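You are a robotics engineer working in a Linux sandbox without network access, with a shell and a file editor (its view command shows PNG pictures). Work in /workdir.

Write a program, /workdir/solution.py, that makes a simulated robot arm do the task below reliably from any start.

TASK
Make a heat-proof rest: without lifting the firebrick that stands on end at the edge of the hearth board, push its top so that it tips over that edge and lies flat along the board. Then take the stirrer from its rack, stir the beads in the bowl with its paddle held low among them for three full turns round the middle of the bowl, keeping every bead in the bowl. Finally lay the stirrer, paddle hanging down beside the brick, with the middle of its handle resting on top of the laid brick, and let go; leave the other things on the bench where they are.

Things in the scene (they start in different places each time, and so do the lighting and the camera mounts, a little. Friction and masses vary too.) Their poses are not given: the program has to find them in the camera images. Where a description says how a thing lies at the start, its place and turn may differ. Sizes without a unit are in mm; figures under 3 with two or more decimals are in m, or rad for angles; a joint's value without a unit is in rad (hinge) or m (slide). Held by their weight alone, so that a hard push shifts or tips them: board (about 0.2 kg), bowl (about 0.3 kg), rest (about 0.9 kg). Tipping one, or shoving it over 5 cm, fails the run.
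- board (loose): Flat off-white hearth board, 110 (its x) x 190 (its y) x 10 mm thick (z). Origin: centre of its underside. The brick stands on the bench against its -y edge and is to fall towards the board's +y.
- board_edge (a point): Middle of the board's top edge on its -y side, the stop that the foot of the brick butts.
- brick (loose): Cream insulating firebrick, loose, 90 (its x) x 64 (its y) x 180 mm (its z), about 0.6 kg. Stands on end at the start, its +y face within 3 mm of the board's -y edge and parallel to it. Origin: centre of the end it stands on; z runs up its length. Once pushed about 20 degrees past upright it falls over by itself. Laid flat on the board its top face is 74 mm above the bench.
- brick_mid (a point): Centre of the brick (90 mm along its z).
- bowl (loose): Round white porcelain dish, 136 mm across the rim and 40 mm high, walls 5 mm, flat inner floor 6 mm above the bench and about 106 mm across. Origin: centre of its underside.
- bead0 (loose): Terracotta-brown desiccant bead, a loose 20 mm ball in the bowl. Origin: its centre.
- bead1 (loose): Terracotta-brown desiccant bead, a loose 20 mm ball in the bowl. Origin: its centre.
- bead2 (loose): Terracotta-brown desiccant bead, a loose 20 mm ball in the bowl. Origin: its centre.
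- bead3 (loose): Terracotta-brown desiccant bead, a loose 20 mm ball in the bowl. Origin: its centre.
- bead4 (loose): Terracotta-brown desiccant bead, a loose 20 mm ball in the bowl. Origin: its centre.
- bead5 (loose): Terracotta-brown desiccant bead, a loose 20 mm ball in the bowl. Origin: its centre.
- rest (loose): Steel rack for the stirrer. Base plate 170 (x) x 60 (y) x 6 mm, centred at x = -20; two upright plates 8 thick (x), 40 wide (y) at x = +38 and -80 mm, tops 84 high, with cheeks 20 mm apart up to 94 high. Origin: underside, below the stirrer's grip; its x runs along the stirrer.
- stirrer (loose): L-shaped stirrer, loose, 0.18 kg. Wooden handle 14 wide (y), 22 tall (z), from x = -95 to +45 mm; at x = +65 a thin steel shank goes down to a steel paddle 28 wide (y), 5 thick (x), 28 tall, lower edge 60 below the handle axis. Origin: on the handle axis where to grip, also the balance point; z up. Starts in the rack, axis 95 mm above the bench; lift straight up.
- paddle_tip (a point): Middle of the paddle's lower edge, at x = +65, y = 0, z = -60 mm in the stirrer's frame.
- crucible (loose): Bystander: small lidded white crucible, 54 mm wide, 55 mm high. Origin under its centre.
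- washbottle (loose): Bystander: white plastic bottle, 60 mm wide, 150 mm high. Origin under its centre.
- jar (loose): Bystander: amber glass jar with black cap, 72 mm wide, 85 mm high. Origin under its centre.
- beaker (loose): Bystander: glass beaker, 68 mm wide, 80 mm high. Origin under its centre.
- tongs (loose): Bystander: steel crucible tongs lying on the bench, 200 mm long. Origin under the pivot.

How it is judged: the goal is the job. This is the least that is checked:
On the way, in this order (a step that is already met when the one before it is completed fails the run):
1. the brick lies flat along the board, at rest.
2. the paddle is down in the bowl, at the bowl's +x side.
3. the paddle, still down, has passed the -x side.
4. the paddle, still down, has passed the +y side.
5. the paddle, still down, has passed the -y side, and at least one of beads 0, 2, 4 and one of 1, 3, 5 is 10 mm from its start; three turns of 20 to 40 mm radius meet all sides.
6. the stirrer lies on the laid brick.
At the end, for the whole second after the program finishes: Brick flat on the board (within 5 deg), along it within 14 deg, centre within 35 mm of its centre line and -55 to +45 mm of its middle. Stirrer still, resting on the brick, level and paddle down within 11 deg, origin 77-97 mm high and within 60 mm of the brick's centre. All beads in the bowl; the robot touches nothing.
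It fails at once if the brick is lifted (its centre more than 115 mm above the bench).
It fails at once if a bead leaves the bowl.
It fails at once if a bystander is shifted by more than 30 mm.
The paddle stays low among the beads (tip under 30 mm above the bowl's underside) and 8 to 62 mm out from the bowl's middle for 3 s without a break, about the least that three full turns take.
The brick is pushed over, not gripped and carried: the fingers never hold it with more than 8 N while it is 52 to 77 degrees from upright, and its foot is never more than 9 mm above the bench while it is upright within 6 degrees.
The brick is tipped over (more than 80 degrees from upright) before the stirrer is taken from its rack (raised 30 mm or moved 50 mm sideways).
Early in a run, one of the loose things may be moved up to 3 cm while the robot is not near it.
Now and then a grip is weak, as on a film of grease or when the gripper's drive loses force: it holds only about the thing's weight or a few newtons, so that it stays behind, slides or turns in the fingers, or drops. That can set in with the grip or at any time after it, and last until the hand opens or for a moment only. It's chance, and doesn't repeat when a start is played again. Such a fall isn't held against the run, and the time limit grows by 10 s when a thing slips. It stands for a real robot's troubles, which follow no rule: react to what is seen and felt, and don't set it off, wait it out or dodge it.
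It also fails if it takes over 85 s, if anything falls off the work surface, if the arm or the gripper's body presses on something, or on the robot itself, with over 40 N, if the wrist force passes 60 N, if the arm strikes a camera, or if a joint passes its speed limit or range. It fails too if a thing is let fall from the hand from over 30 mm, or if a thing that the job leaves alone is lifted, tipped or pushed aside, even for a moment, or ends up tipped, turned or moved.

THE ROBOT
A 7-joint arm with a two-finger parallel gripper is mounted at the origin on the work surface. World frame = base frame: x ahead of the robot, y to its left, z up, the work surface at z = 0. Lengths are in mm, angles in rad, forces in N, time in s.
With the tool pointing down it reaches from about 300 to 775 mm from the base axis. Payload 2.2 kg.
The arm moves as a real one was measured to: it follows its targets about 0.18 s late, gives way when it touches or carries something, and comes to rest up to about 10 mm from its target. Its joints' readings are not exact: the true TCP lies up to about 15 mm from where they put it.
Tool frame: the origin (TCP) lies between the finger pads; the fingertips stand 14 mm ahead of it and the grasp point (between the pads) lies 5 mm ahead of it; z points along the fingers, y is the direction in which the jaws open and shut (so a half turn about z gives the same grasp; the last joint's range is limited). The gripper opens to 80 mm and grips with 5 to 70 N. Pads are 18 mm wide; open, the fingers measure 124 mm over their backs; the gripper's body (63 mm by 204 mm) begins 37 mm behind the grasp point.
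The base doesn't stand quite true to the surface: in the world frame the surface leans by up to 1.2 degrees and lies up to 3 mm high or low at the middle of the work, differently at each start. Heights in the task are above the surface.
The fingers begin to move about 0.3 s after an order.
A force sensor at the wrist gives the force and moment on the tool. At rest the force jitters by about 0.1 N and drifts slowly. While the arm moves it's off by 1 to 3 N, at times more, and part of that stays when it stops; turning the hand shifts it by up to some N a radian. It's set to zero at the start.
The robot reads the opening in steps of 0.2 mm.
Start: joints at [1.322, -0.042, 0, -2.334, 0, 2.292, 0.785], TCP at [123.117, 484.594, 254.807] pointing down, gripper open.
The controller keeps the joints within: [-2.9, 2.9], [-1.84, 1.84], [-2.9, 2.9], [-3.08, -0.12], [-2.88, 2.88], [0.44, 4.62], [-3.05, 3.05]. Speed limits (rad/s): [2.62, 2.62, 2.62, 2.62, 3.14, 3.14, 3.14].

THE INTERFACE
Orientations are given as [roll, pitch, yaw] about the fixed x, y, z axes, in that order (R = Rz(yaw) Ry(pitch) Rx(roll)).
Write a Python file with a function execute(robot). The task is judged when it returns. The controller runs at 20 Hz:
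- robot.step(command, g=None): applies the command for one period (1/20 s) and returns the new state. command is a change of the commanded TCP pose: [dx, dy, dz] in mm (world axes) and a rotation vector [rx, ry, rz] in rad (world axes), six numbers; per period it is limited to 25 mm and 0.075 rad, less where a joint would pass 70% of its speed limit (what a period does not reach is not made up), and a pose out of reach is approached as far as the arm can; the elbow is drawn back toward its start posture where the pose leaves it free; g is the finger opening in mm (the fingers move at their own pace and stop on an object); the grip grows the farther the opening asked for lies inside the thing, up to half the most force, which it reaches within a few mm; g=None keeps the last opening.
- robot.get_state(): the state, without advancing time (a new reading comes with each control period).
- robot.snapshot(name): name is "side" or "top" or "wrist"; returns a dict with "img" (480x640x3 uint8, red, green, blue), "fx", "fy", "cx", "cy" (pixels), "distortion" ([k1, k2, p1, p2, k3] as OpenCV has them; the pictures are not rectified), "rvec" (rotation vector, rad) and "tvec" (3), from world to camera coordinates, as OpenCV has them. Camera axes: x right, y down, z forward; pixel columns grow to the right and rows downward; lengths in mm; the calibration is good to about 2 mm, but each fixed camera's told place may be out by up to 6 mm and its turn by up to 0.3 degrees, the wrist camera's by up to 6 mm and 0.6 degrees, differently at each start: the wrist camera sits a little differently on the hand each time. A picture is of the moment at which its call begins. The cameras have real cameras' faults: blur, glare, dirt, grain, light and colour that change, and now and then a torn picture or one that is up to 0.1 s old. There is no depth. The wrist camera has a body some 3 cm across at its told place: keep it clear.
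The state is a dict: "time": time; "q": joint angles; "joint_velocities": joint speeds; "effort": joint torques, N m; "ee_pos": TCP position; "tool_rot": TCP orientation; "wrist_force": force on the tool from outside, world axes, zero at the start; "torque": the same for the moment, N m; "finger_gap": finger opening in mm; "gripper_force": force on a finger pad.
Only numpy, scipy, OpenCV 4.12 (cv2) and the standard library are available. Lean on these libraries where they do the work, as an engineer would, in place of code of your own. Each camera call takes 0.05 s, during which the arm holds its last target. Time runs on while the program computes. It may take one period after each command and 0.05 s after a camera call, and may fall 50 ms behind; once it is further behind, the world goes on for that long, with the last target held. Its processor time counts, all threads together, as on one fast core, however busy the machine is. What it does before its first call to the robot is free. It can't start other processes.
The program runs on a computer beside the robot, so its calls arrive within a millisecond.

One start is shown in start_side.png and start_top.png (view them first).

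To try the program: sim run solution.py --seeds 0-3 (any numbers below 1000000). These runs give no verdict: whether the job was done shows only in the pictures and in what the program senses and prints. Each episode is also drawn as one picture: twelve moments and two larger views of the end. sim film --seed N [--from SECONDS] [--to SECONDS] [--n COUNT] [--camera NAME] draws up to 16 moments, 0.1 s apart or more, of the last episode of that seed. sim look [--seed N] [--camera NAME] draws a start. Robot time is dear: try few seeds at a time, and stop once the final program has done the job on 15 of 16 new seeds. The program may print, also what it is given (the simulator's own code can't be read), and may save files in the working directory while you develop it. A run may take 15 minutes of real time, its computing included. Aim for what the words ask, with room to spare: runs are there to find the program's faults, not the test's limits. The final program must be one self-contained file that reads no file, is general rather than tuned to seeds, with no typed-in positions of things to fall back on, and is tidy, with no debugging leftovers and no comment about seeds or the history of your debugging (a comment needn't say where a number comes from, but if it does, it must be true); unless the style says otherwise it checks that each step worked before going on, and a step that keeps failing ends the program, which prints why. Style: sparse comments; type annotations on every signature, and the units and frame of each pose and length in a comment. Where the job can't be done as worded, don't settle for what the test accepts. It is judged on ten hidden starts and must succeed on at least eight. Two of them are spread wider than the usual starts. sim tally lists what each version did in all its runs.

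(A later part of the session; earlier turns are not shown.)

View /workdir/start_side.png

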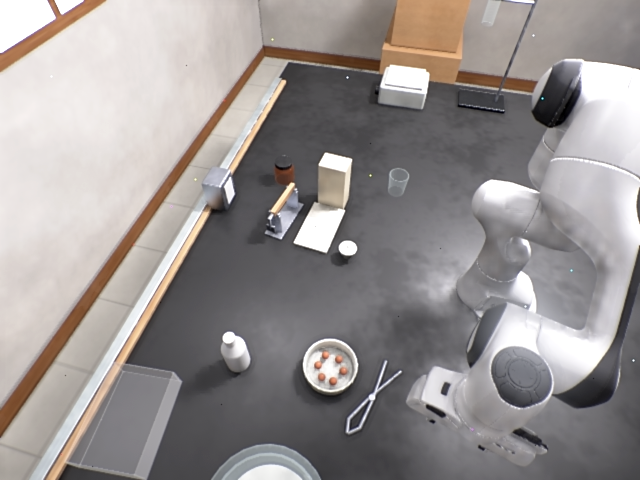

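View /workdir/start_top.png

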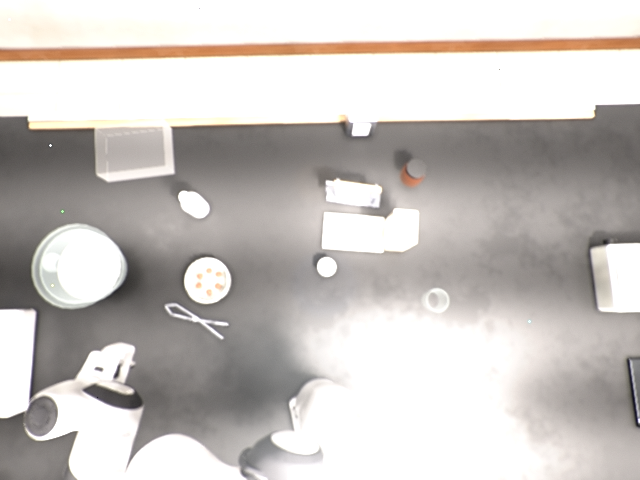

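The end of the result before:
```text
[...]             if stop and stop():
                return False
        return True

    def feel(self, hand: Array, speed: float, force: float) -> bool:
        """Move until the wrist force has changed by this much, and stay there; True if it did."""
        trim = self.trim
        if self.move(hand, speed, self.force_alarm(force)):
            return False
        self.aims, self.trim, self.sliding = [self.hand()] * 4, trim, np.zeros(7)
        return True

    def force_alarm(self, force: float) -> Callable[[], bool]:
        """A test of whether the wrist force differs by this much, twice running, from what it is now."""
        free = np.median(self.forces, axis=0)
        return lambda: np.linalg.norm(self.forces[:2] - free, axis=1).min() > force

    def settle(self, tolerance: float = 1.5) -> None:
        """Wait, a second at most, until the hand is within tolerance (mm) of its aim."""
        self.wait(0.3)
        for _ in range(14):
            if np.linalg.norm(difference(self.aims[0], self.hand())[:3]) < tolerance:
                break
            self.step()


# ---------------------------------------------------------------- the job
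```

```bash
cd /workdir && grep -n least_squares p*.py; sed -i '/^from scipy.optimize import least_squares$/d' p1.py && cat p1.py p2.py p3.py p4.py > solution.py && grep -c least_squares solution.py; python3 -c "import solution" && head -30 solution.py && sim run solution.py --seeds 300-307
```

```text
p1.py:15:from scipy.optimize import least_squares
0
"""Tip the firebrick onto its board, stir the beads, and lay the stirrer on the brick.

Lengths are in mm, angles in rad, forces in N and times in s. A pose is a 4x4 matrix from
a thing's own frame to the world (robot base) frame, unless a comment names another frame.
"""
from __future__ import annotations

import copy
from contextlib import suppress
from itertools import product
from typing import Any, Callable, Iterable, NamedTuple, Sequence

import cv2
import numpy as np
from scipy.spatial.transform import Rotation

Array = np.ndarray


class Failure(Exception):
    """A step that could not be done."""


class Slip(Exception):
    """The stirrer is no longer held well."""


# ---------------------------------------------------------------- geometry

def pose(xyz: Sequence[float] = (0, 0, 0), yaw: float = 0.0, pitch: float = 0.0, roll: float = 0.0) -> Array:
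seed 300: ran (47.57 s, 3.12 s of it while the program computed)
  peaks (forces smoothed over 0.04 s; joint_speed as a share of its limit): {'wrist_N': 2.91, 'joint_speed': 0.33}
  printed:
    Done: brick laid, beads stirred, stirrer resting on the brick.
seed 301: ran (58.47 s, 4.67 s of it while the program computed)
  peaks (forces smoothed over 0.04 s; joint_speed as a share of its limit): {'wrist_N': 4.42, 'joint_speed': 0.37}
  printed:
    The stirrer has to be gripped again: the grip is weak.
    Done: brick laid, beads stirred, stirrer resting on the brick.
seed 302: ran (48.73 s, 3.52 s of it while the program computed)
  peaks (forces smoothed over 0.04 s; joint_speed as a share of its limit): {'wrist_N': 3.4, 'joint_speed': 0.36}
  printed:
    Done: brick laid, beads stirred, stirrer resting on the brick.
seed 303: ran (48.66 s, 3.31 s of it while the program computed)
  peaks (forces smoothed over 0.04 s; joint_speed as a share of its limit): {'wrist_N': 4.14, 'joint_speed': 0.44}
  printed:
    Done: brick laid, beads stirred, stirrer resting on the brick.
seed 304: ran (45.47 s, 3.12 s of it while the program computed)
  peaks (forces smoothed over 0.04 s; joint_speed as a share of its limit): {'wrist_N': 5.22, 'joint_speed': 0.32}
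  printed:
    Done: brick laid, beads stirred, stirrer resting on the brick.
seed 305: ran (46.75 s, 3.3 s of it while the program computed)
  peaks (forces smoothed over 0.04 s; joint_speed as a share of its limit): {'wrist_N': 3.3, 'joint_speed': 0.33}
  printed:
    Done: brick laid, beads stirred, stirrer resting on the brick.
seed 306: ran (46.43 s, 3.27 s of it while the program computed)
  peaks (forces smoothed over 0.04 s; joint_speed as a share of its limit): {'wrist_N': 3.18, 'joint_speed': 0.36}
  printed:
    Done: brick laid, beads stirred, stirrer resting on the brick.
seed 307: ran (47.68 s, 3.17 s of it while the program computed)
  peaks (forces smoothed over 0.04 s; joint_speed as a share of its limit): {'wrist_N': 5.29, 'joint_speed': 0.33}
  printed:
    Done: brick laid, beads stirred, stirrer resting on the brick.
seed 300 drawn, picture: /workdir/pics/film_124_300.png
seed 301 drawn, picture: /workdir/pics/film_124_301.png
seed 302 drawn, picture: /workdir/pics/film_124_302.png
seed 303 drawn, picture: /workdir/pics/film_124_303.png
seed 304 drawn, picture: /workdir/pics/film_124_304.png
seed 305 drawn, picture: /workdir/pics/film_124_305.png
seed 306 drawn, picture: /workdir/pics/film_124_306.png
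seed 307 drawn, picture: /workdir/pics/film_124_307.png
8 run
```

```bash
cd /workdir && cat > ends.py <<'E'
import cv2,glob,sys,numpy as np
a=int(sys.argv[1])
for j in range(2):
    ims=[cv2.imread(sorted(glob.glob(f'pics/film_*_{s}.png'))[-1])[675:1075,140:1100] for s in range(a+4*j,a+4*j+4)]
    cv2.imwrite(f'e{j}.png',np.vstack([np.hstack(ims[:2]),np.hstack(ims[2:])]))
E
python3 ends.py 300
```

View /workdir/e0.png

View /workdir/e1.png

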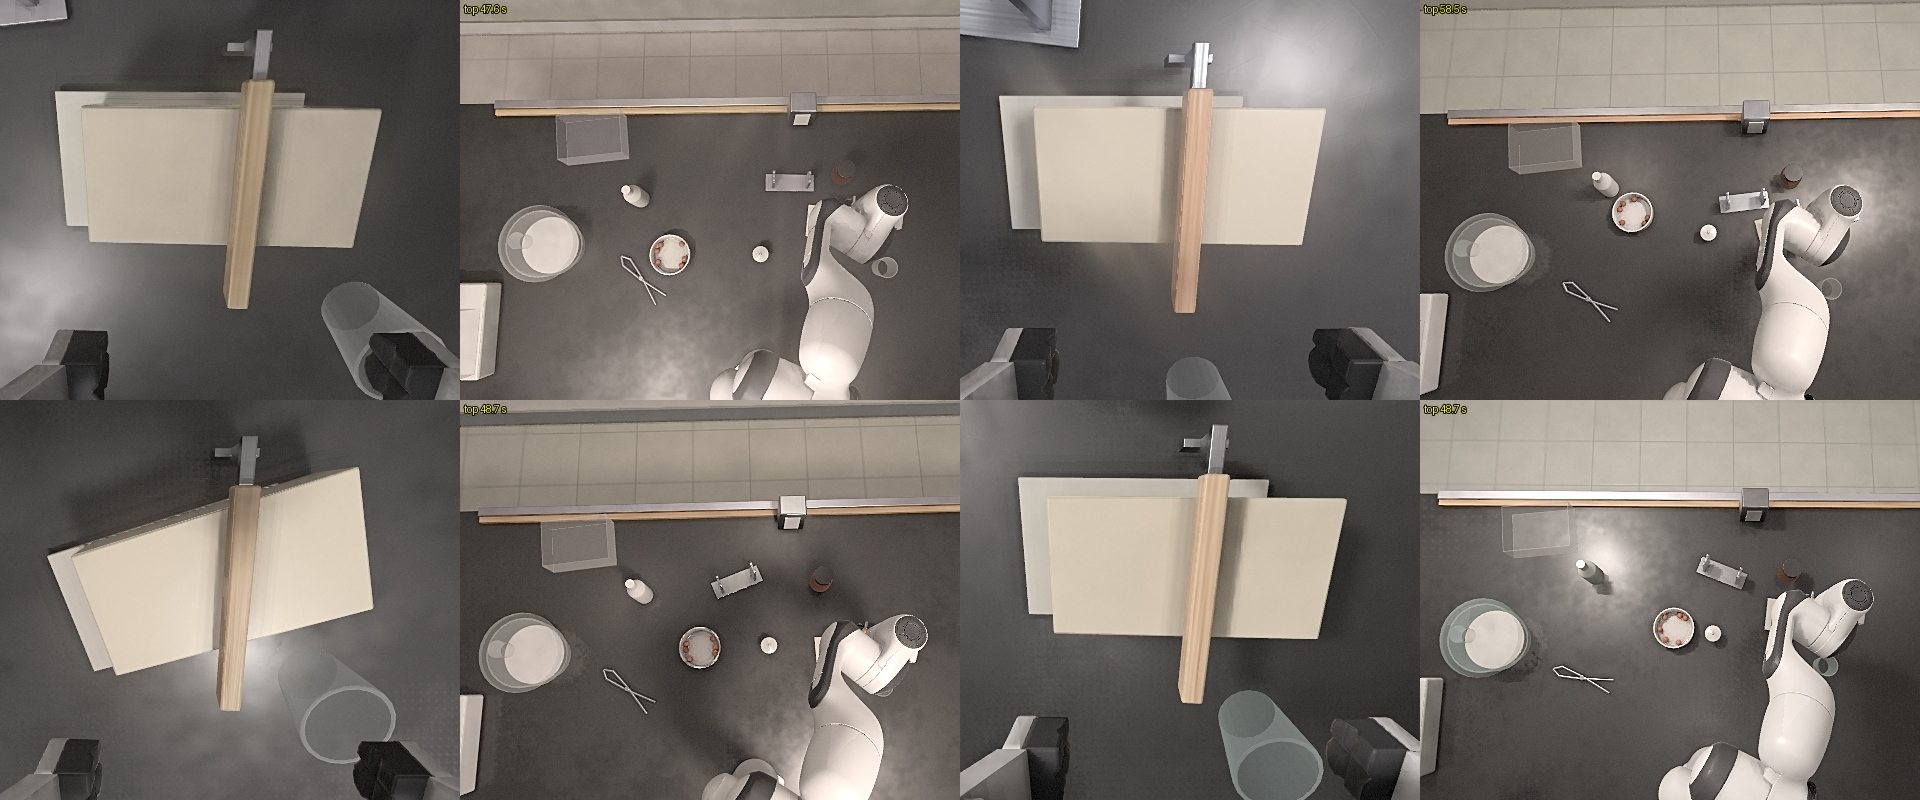

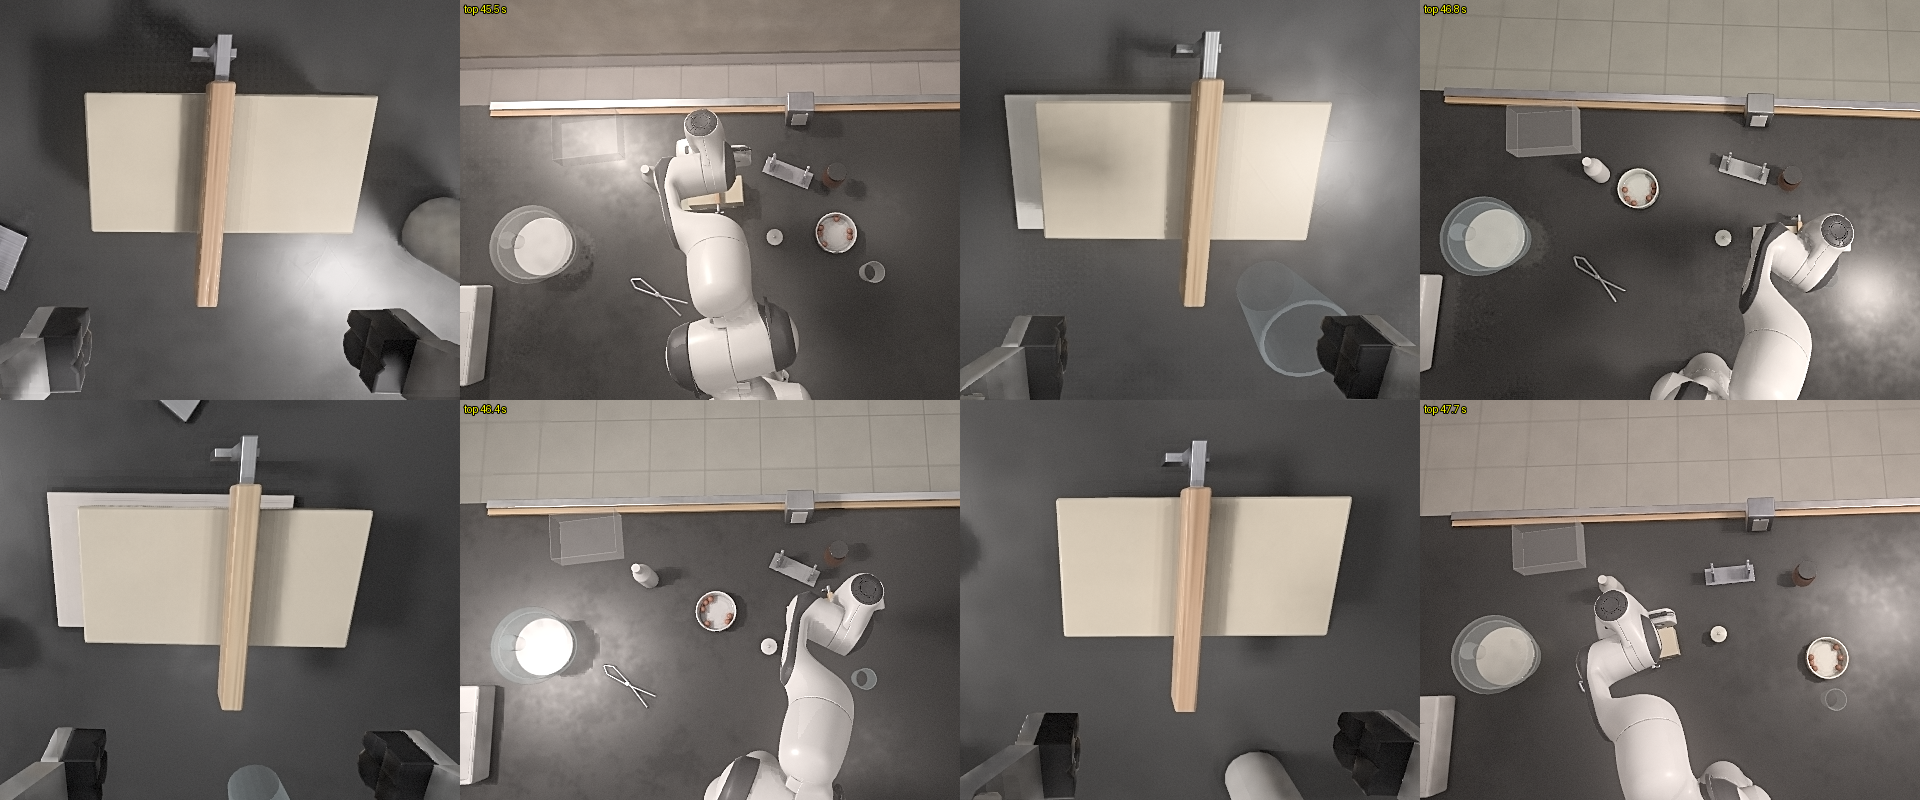

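```bash
cd /workdir && sim film --seed 304 --camera top --from 0 --to 30 --n 4; sim film --seed 307 --camera side --from 0 --to 47 --n 4; sim run solution.py --seeds 308-315 | grep -v drawn; python3 ends.py 308
```

View /workdir/e0.png

View /workdir/e1.png

```text
picture: /workdir/pics/part_2_304.png
picture: /workdir/pics/part_3_307.png
seed 308: ran (48.91 s, 3.26 s of it while the program computed)
  peaks (forces smoothed over 0.04 s; joint_speed as a share of its limit): {'wrist_N': 3.43, 'joint_speed': 0.38}
  printed:
    Done: brick laid, beads stirred, stirrer resting on the brick.
seed 309: ran (45.46 s, 3.11 s of it while the program computed)
  peaks (forces smoothed over 0.04 s; joint_speed as a share of its limit): {'wrist_N': 4.15, 'joint_speed': 0.38}
  printed:
    Done: brick laid, beads stirred, stirrer resting on the brick.
seed 310: ran (46.08 s, 3.43 s of it while the program computed)
  peaks (forces smoothed over 0.04 s; joint_speed as a share of its limit): {'wrist_N': 4.41, 'joint_speed': 0.3}
  printed:
    Done: brick laid, beads stirred, stirrer resting on the brick.
seed 311: ran (45.17 s, 3.37 s of it while the program computed)
  peaks (forces smoothed over 0.04 s; joint_speed as a share of its limit): {'wrist_N': 2.89, 'joint_speed': 0.4}
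  printed:
    Done: brick laid, beads stirred, stirrer resting on the brick.
seed 312: ran (47.62 s, 3.47 s of it while the program computed)
  peaks (forces smoothed over 0.04 s; joint_speed as a share of its limit): {'wrist_N': 3.21, 'joint_speed': 0.34}
  printed:
    Done: brick laid, beads stirred, stirrer resting on the brick.
seed 313: ran (45.53 s, 3.38 s of it while the program computed)
  peaks (forces smoothed over 0.04 s; joint_speed as a share of its limit): {'wrist_N': 3.35, 'joint_speed': 0.44}
  printed:
    Done: brick laid, beads stirred, stirrer resting on the brick.
seed 314: ran (49.11 s, 3.66 s of it while the program computed)
  peaks (forces smoothed over 0.04 s; joint_speed as a share of its limit): {'wrist_N': 7.44, 'joint_speed': 0.37}
  printed:
    Done: brick laid, beads stirred, stirrer resting on the brick.
seed 315: ran (49.34 s, 3.39 s of it while the program computed)
  peaks (forces smoothed over 0.04 s; joint_speed as a share of its limit): {'wrist_N': 3.45, 'joint_speed': 0.36}
  printed:
    Done: brick laid, beads stirred, stirrer resting on the brick.
8 run
```

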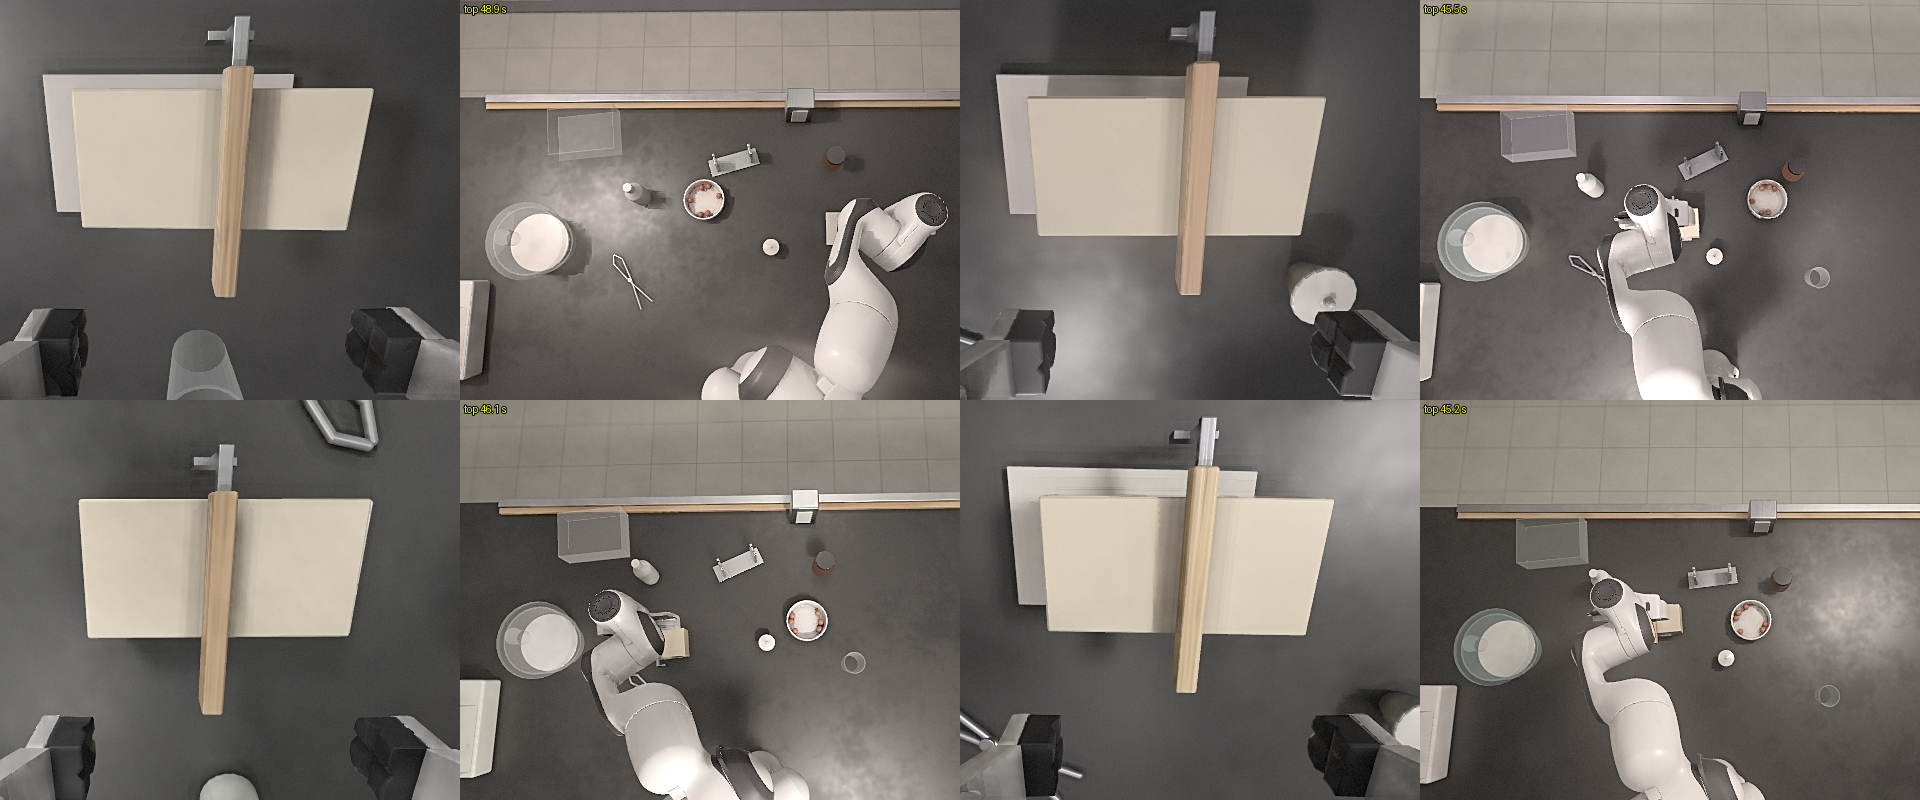

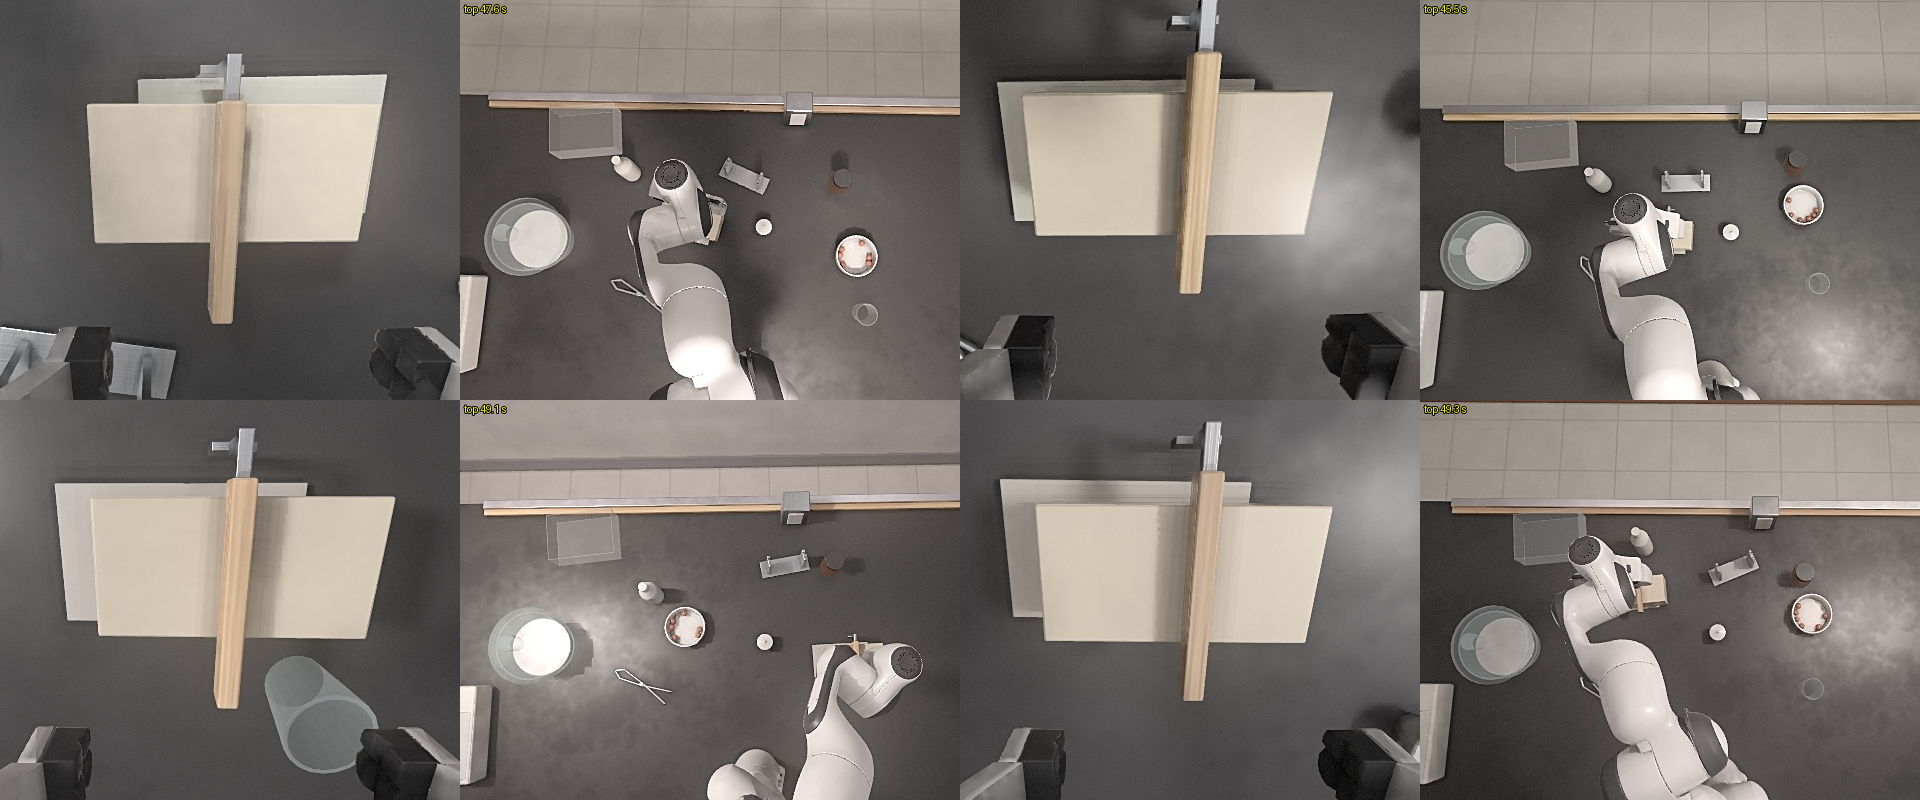

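View /workdir/pics/part_2_304.png

View /workdir/pics/part_3_307.png

```bash
cd /workdir && python3 - <<'E'
import cv2,glob,numpy as np
c=[(670,254),(672,212),(700,247),(713,228),(836,232),(678,188),(716,210),(867,257),(704,199),(807,199),(807,220),(790,220),(856,255),(843,204),(685,226),(852,213)]
t=[]
for s,(x,y) in zip(range(300,316),c):
    im=cv2.imread(sorted(glob.glob(f'pics/film_*_{s}.png'))[-1])[675:1075,140:1100]
    t.append(cv2.resize(im[y-28:y+28,x-28:x+28],None,fx=5,fy=5,interpolation=cv2.INTER_CUBIC))
cv2.imwrite('m.png',np.vstack([np.hstack(t[i:i+4]) for i in range(0,16,4)]))
E
sim tally | tail -8; grep -n -i -E "seed|debug|open\(|imwrite" solution.py
```

View /workdir/m.png

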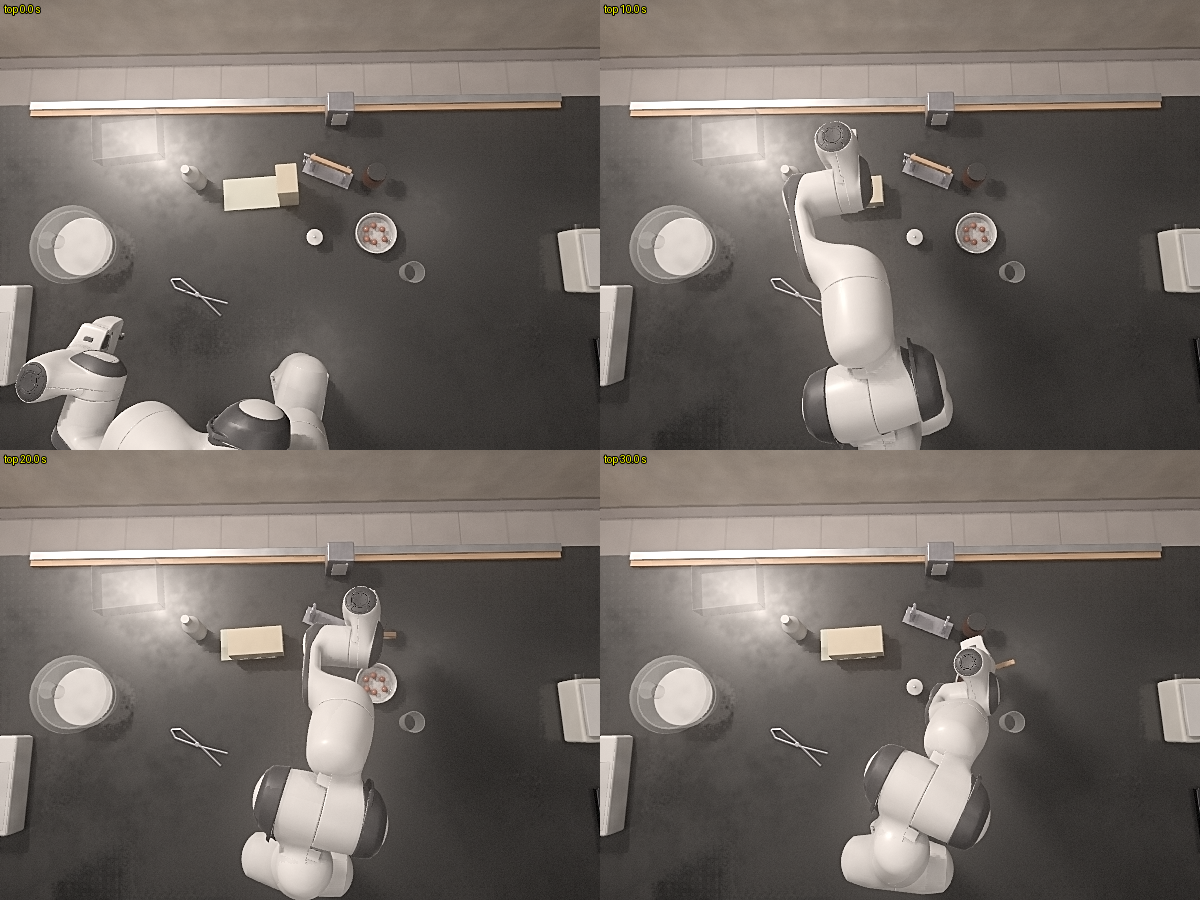

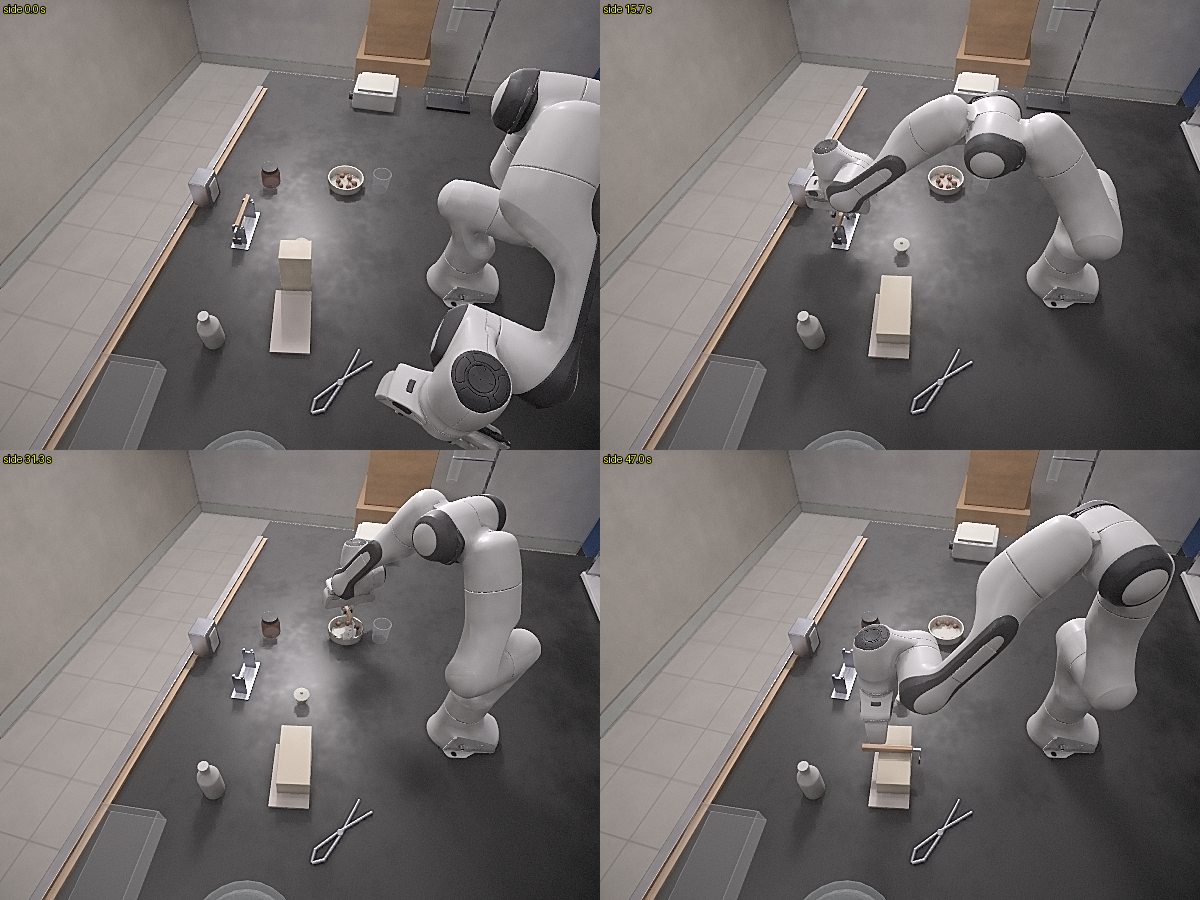

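```text
version 15, dev.py: 8 runs, on seeds 21-28; peak wrist force 14 N, highest fall 3 mm, largest shift of a thing to be left alone 2 mm
version 16, dev.py: 8 runs, on seeds 106,110,116,119,124-125,132,134; peak wrist force 9 N, highest fall 3 mm, largest shift of a thing to be left alone 0 mm
version 17, dev.py: 1 runs, on seeds 29; peak wrist force 7 N, highest fall 1 mm, largest shift of a thing to be left alone 0 mm
version 18, dev.py: 1 runs, on seeds 3; peak wrist force 8 N, highest fall 2 mm, largest shift of a thing to be left alone 0 mm
version 19, dev.py: 1 runs, on seeds 12; peak wrist force 11 N, highest fall 7 mm, largest shift of a thing to be left alone 53 mm
version 20, dev.py: 8 runs, on seeds 200-207; peak wrist force 9 N, highest fall 3 mm, largest shift of a thing to be left alone 1 mm
version 21, dev.py: 4 runs, on seeds 30-33; peak wrist force 14 N, highest fall 10 mm, largest shift of a thing to be left alone 0 mm
version 22, solution.py as it stands: 16 runs, on seeds 300-315; peak wrist force 7 N, highest fall 3 mm, largest shift of a thing to be left alone 2 mm
```

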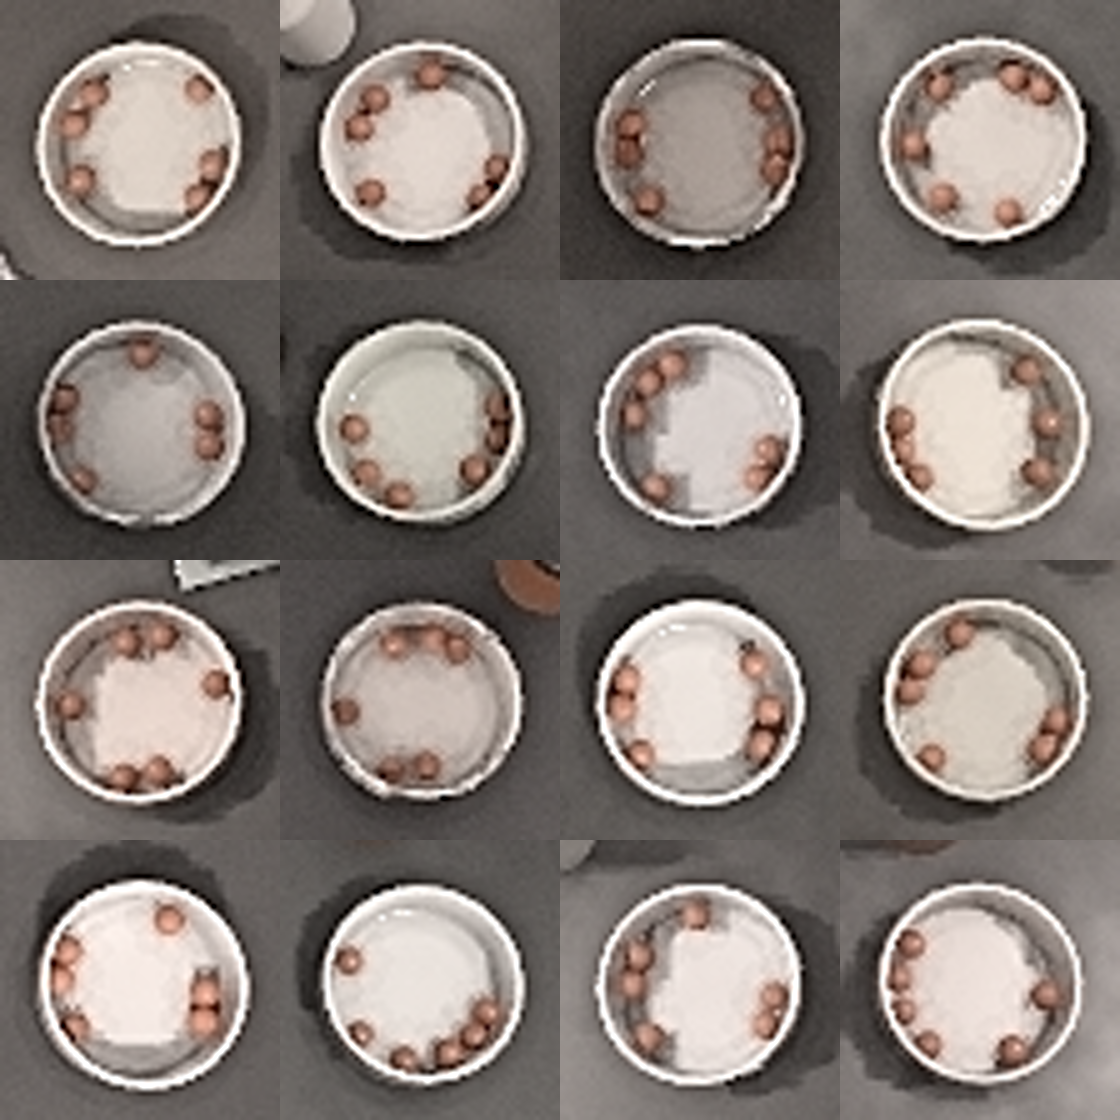

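```bash
cd /workdir && sim tally; cat inj_weak.py inj_reach.py; tail -40 r/s12.txt; ls -t pics/*_12.png; sim film --seed 12 --camera top --n 16
```

```text
versions 1-10: 77 runs
version 11, dev.py: 3 runs, on seeds 15-17; peak wrist force 8 N, highest fall 138 mm, largest shift of a thing to be left alone 1 mm
version 12, dev.py: 1 runs, on seeds 14; peak wrist force 3 N, highest fall 5 mm, largest shift of a thing to be left alone 0 mm
version 13, dev.py: 3 runs, on seeds 18-20; peak wrist force 24 N, highest fall 108 mm, largest shift of a thing to be left alone 54 mm
version 14, dev.py: 1 runs, on seeds 1; peak wrist force 7 N, highest fall 139 mm, largest shift of a thing to be left alone 0 mm
version 15, dev.py: 8 runs, on seeds 21-28; peak wrist force 14 N, highest fall 3 mm, largest shift of a thing to be left alone 2 mm
version 16, dev.py: 8 runs, on seeds 106,110,116,119,124-125,132,134; peak wrist force 9 N, highest fall 3 mm, largest shift of a thing to be left alone 0 mm
version 17, dev.py: 1 runs, on seeds 29; peak wrist force 7 N, highest fall 1 mm, largest shift of a thing to be left alone 0 mm
version 18, dev.py: 1 runs, on seeds 3; peak wrist force 8 N, highest fall 2 mm, largest shift of a thing to be left alone 0 mm
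version 19, dev.py: 1 runs, on seeds 12; peak wrist force 11 N, highest fall 7 mm, largest shift of a thing to be left alone 53 mm
version 20, dev.py: 8 runs, on seeds 200-207; peak wrist force 9 N, highest fall 3 mm, largest shift of a thing to be left alone 1 mm
version 21, dev.py: 4 runs, on seeds 30-33; peak wrist force 14 N, highest fall 10 mm, largest shift of a thing to be left alone 0 mm
version 22, solution.py as it stands: 16 runs, on seeds 300-315; peak wrist force 7 N, highest fall 3 mm, largest shift of a thing to be left alone 2 mm

_rd=Arm.read
def _read(self,k):
    v=_rd(self,k)
    if k=='gripper_force' and sys._getframe(2).f_code.co_name=='see_bowl' and not hasattr(self,'w'): self.w=1;return 20.
    return v
Arm.read=_read

MAX_STRETCH=618.
  1.0 calibrate          [ 2.4  0.2  1.7 -0.1  0.   0. ] [] 0.79
  5.8 fit_standing_brick [ 419.4 -277.1    8.4   -8.5   -0.5   -0.7] [-8.9 -0.9 -0. ] 0.76 1.00
 11.4 fit_laid_brick     [ 440.6 -174.2    7.2   -8.6   -0.5   -0.7] [ 1.6 -1.1  0. ] 0.92 1.00
 13.4 see_in_rack        [626.6 -97.4   4.3  63.2  -0.2  -1.1] [-1.3  0.8  0. ] 0.89 0.74
 15.2 take_stirrer       [627.7 -90.3  96.4  63.7  -0.1  -1.2] [] 0.81 0.61
 18.2 see_grip           [ 1.  -1.3  0.7 -0.4 -1.1  0.2] [] 0.59 0.42 0.10
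 18.2 ** The stirrer has to be gripped again: it has shifted in the fingers.
 21.8 see_in_rack        [627.6 -98.1  11.5  62.8   0.3  -1.3] [ 2.8 -0.6  0. ] 0.87 0.92
 23.5 take_stirrer       [628.  -90.5 110.2  63.2   0.2  -1.4] [] 0.92 0.56
 26.3 see_grip           [ 1.4  0.  -6.4 -0.1  0.4 -0.1] [] 0.84 0.63 0.10
 29.7 see_grip           [ 1.8  0.4 -5.6 -0.1  0.6 -0.1] [] 0.64 0.74 0.04
 29.8 see_bowl           [576.2 356.5   9.    0.    0.    0. ] [] 1.00 0.51
 31.3 see_grip           [ 1.4  0.6 -5.6 -0.2  0.6 -0.3] [] 0.75 0.83 0.00
 31.3 see_bowl           [575.2 358.8   9.2  -0.    0.    0. ] [] 1.00 0.48
 34.3 see_grip           [ 1.3  0.3 -6.2 -0.3  0.5 -0.2] [] 0.79 0.71 0.00
 35.5 ** INJECT
 36.8 ** The stirrer has to be gripped again: it fell from the hand.
 43.3 fit_fallen_stirrer [593.7 247.2  50.1  55.8 -15.5  -0.4] [] 0.83
 44.0 fit_fallen_stirrer [590.9 249.8  38.2  56.2 -14.3  84.3] [] 0.97 0.84
 46.5 take_stirrer       [588.9 257.7  34.9  56.6 -13.8  84.2] [] 1.00 0.00
 49.6 see_grip           [59.5  1.8 -7.2  1.1  1.9 90.1] [] 0.48 0.00 0.02
 55.5 see_grip           [ 51.6   0.5 -59.9   0.2  48.6  90.2] [] 0.46 0.05 0.13
 61.3 contact lay_stirrer [-112.1   33.7   -4.7]
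 61.3 ** The stirrer has to be gripped again: it met something above the brick.
 66.4 see_grip           [ 54.5   0.2 -64.1  -0.5  51.6  89.7] [] 0.45 0.09 0.16
 71.0 see_grip           [ 56.6  -0.4 -62.7  -0.8  54.4  89.4] [] 0.38 0.07 0.24
 71.0 ** Stopped: cannot feel the brick under the stirrer.
pics/film_104_12.png
pics/film_41_12.png
pics/look_12.png
picture: /workdir/pics/part_4_12.png
```

View /workdir/pics/part_4_12.png

```bash
cd /workdir && ls -lt --time-style=full-iso pics/film_* r/s12.txt | sed -n 15,36p
```

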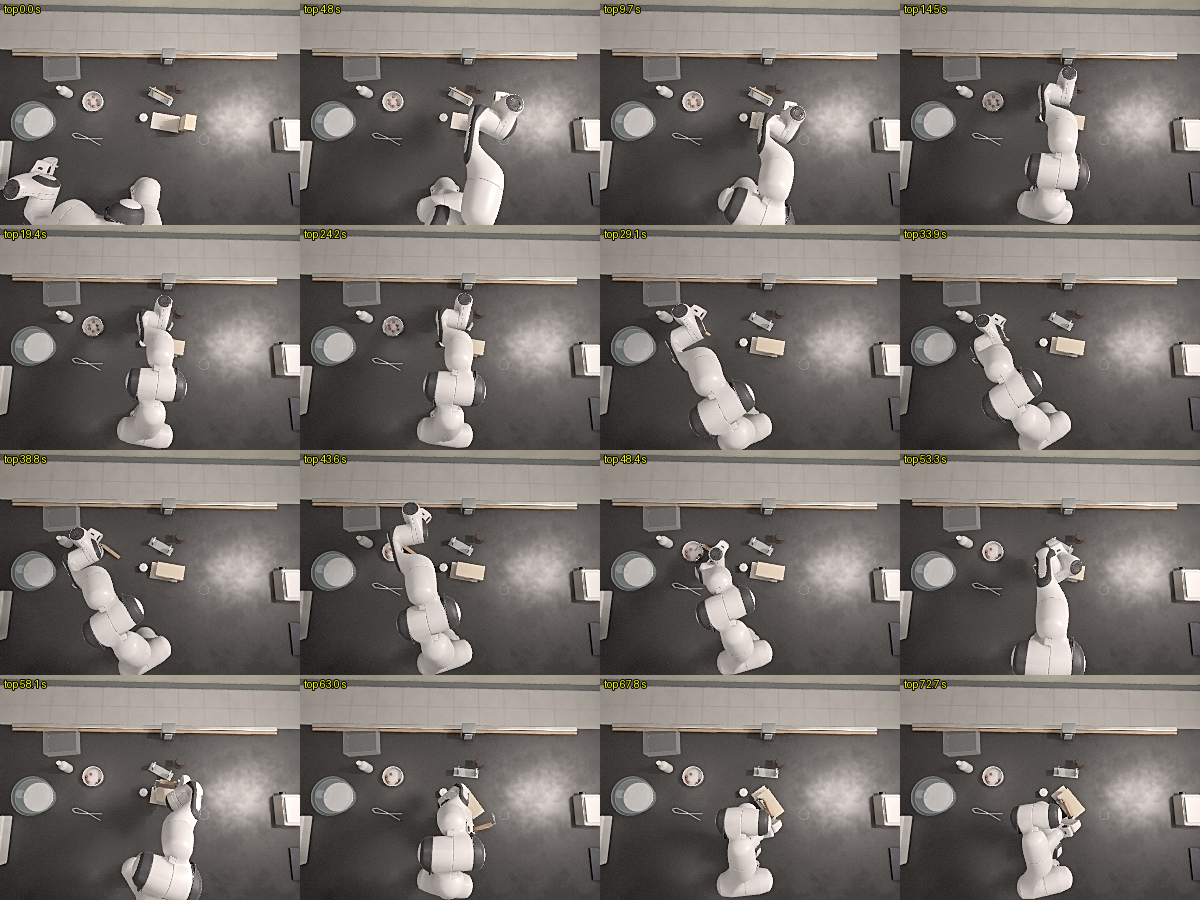

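```text
-rw-r--r-- 1 agent agent 1886668 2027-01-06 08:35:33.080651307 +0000 pics/film_124_301.png
-rw-r--r-- 1 agent agent 1867062 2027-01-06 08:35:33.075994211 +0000 pics/film_124_300.png
-rw-r--r-- 1 agent agent 1886336 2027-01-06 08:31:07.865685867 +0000 pics/film_116_33.png
-rw-r--r-- 1 agent agent 1937704 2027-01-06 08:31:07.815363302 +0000 pics/film_116_32.png
-rw-r--r-- 1 agent agent 1907833 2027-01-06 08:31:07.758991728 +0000 pics/film_116_31.png
-rw-r--r-- 1 agent agent 1883304 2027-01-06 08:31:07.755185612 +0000 pics/film_116_30.png
-rw-r--r-- 1 agent agent 1899740 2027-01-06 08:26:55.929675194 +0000 pics/film_112_207.png
-rw-r--r-- 1 agent agent 1830415 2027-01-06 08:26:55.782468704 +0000 pics/film_112_206.png
-rw-r--r-- 1 agent agent 1910741 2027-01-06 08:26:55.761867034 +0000 pics/film_112_205.png
-rw-r--r-- 1 agent agent 1893810 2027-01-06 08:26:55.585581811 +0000 pics/film_112_204.png
-rw-r--r-- 1 agent agent 1859861 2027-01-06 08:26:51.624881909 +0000 pics/film_112_203.png
-rw-r--r-- 1 agent agent 1907346 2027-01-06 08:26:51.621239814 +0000 pics/film_112_202.png
-rw-r--r-- 1 agent agent 1870789 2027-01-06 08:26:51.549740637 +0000 pics/film_112_201.png
-rw-r--r-- 1 agent agent 1874960 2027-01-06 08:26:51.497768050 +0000 pics/film_112_200.png
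-rw-r--r-- 1 agent agent 1882521 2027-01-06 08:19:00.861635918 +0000 pics/film_104_12.png
-rw-r--r-- 1 agent agent    2007 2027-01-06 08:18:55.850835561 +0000 r/s12.txt
-rw-r--r-- 1 agent agent 1894485 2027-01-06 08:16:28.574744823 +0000 pics/film_103_3.png
-rw-r--r-- 1 agent agent 1850265 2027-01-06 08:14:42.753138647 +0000 pics/film_102_29.png
-rw-r--r-- 1 agent agent 1876864 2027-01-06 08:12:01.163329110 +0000 pics/film_101_134.png
-rw-r--r-- 1 agent agent 1883093 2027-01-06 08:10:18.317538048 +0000 pics/film_100_132.png
-rw-r--r-- 1 agent agent 1937723 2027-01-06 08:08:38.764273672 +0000 pics/film_99_125.png
-rw-r--r-- 1 agent agent 1864314 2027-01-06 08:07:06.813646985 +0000 pics/film_98_124.png
```

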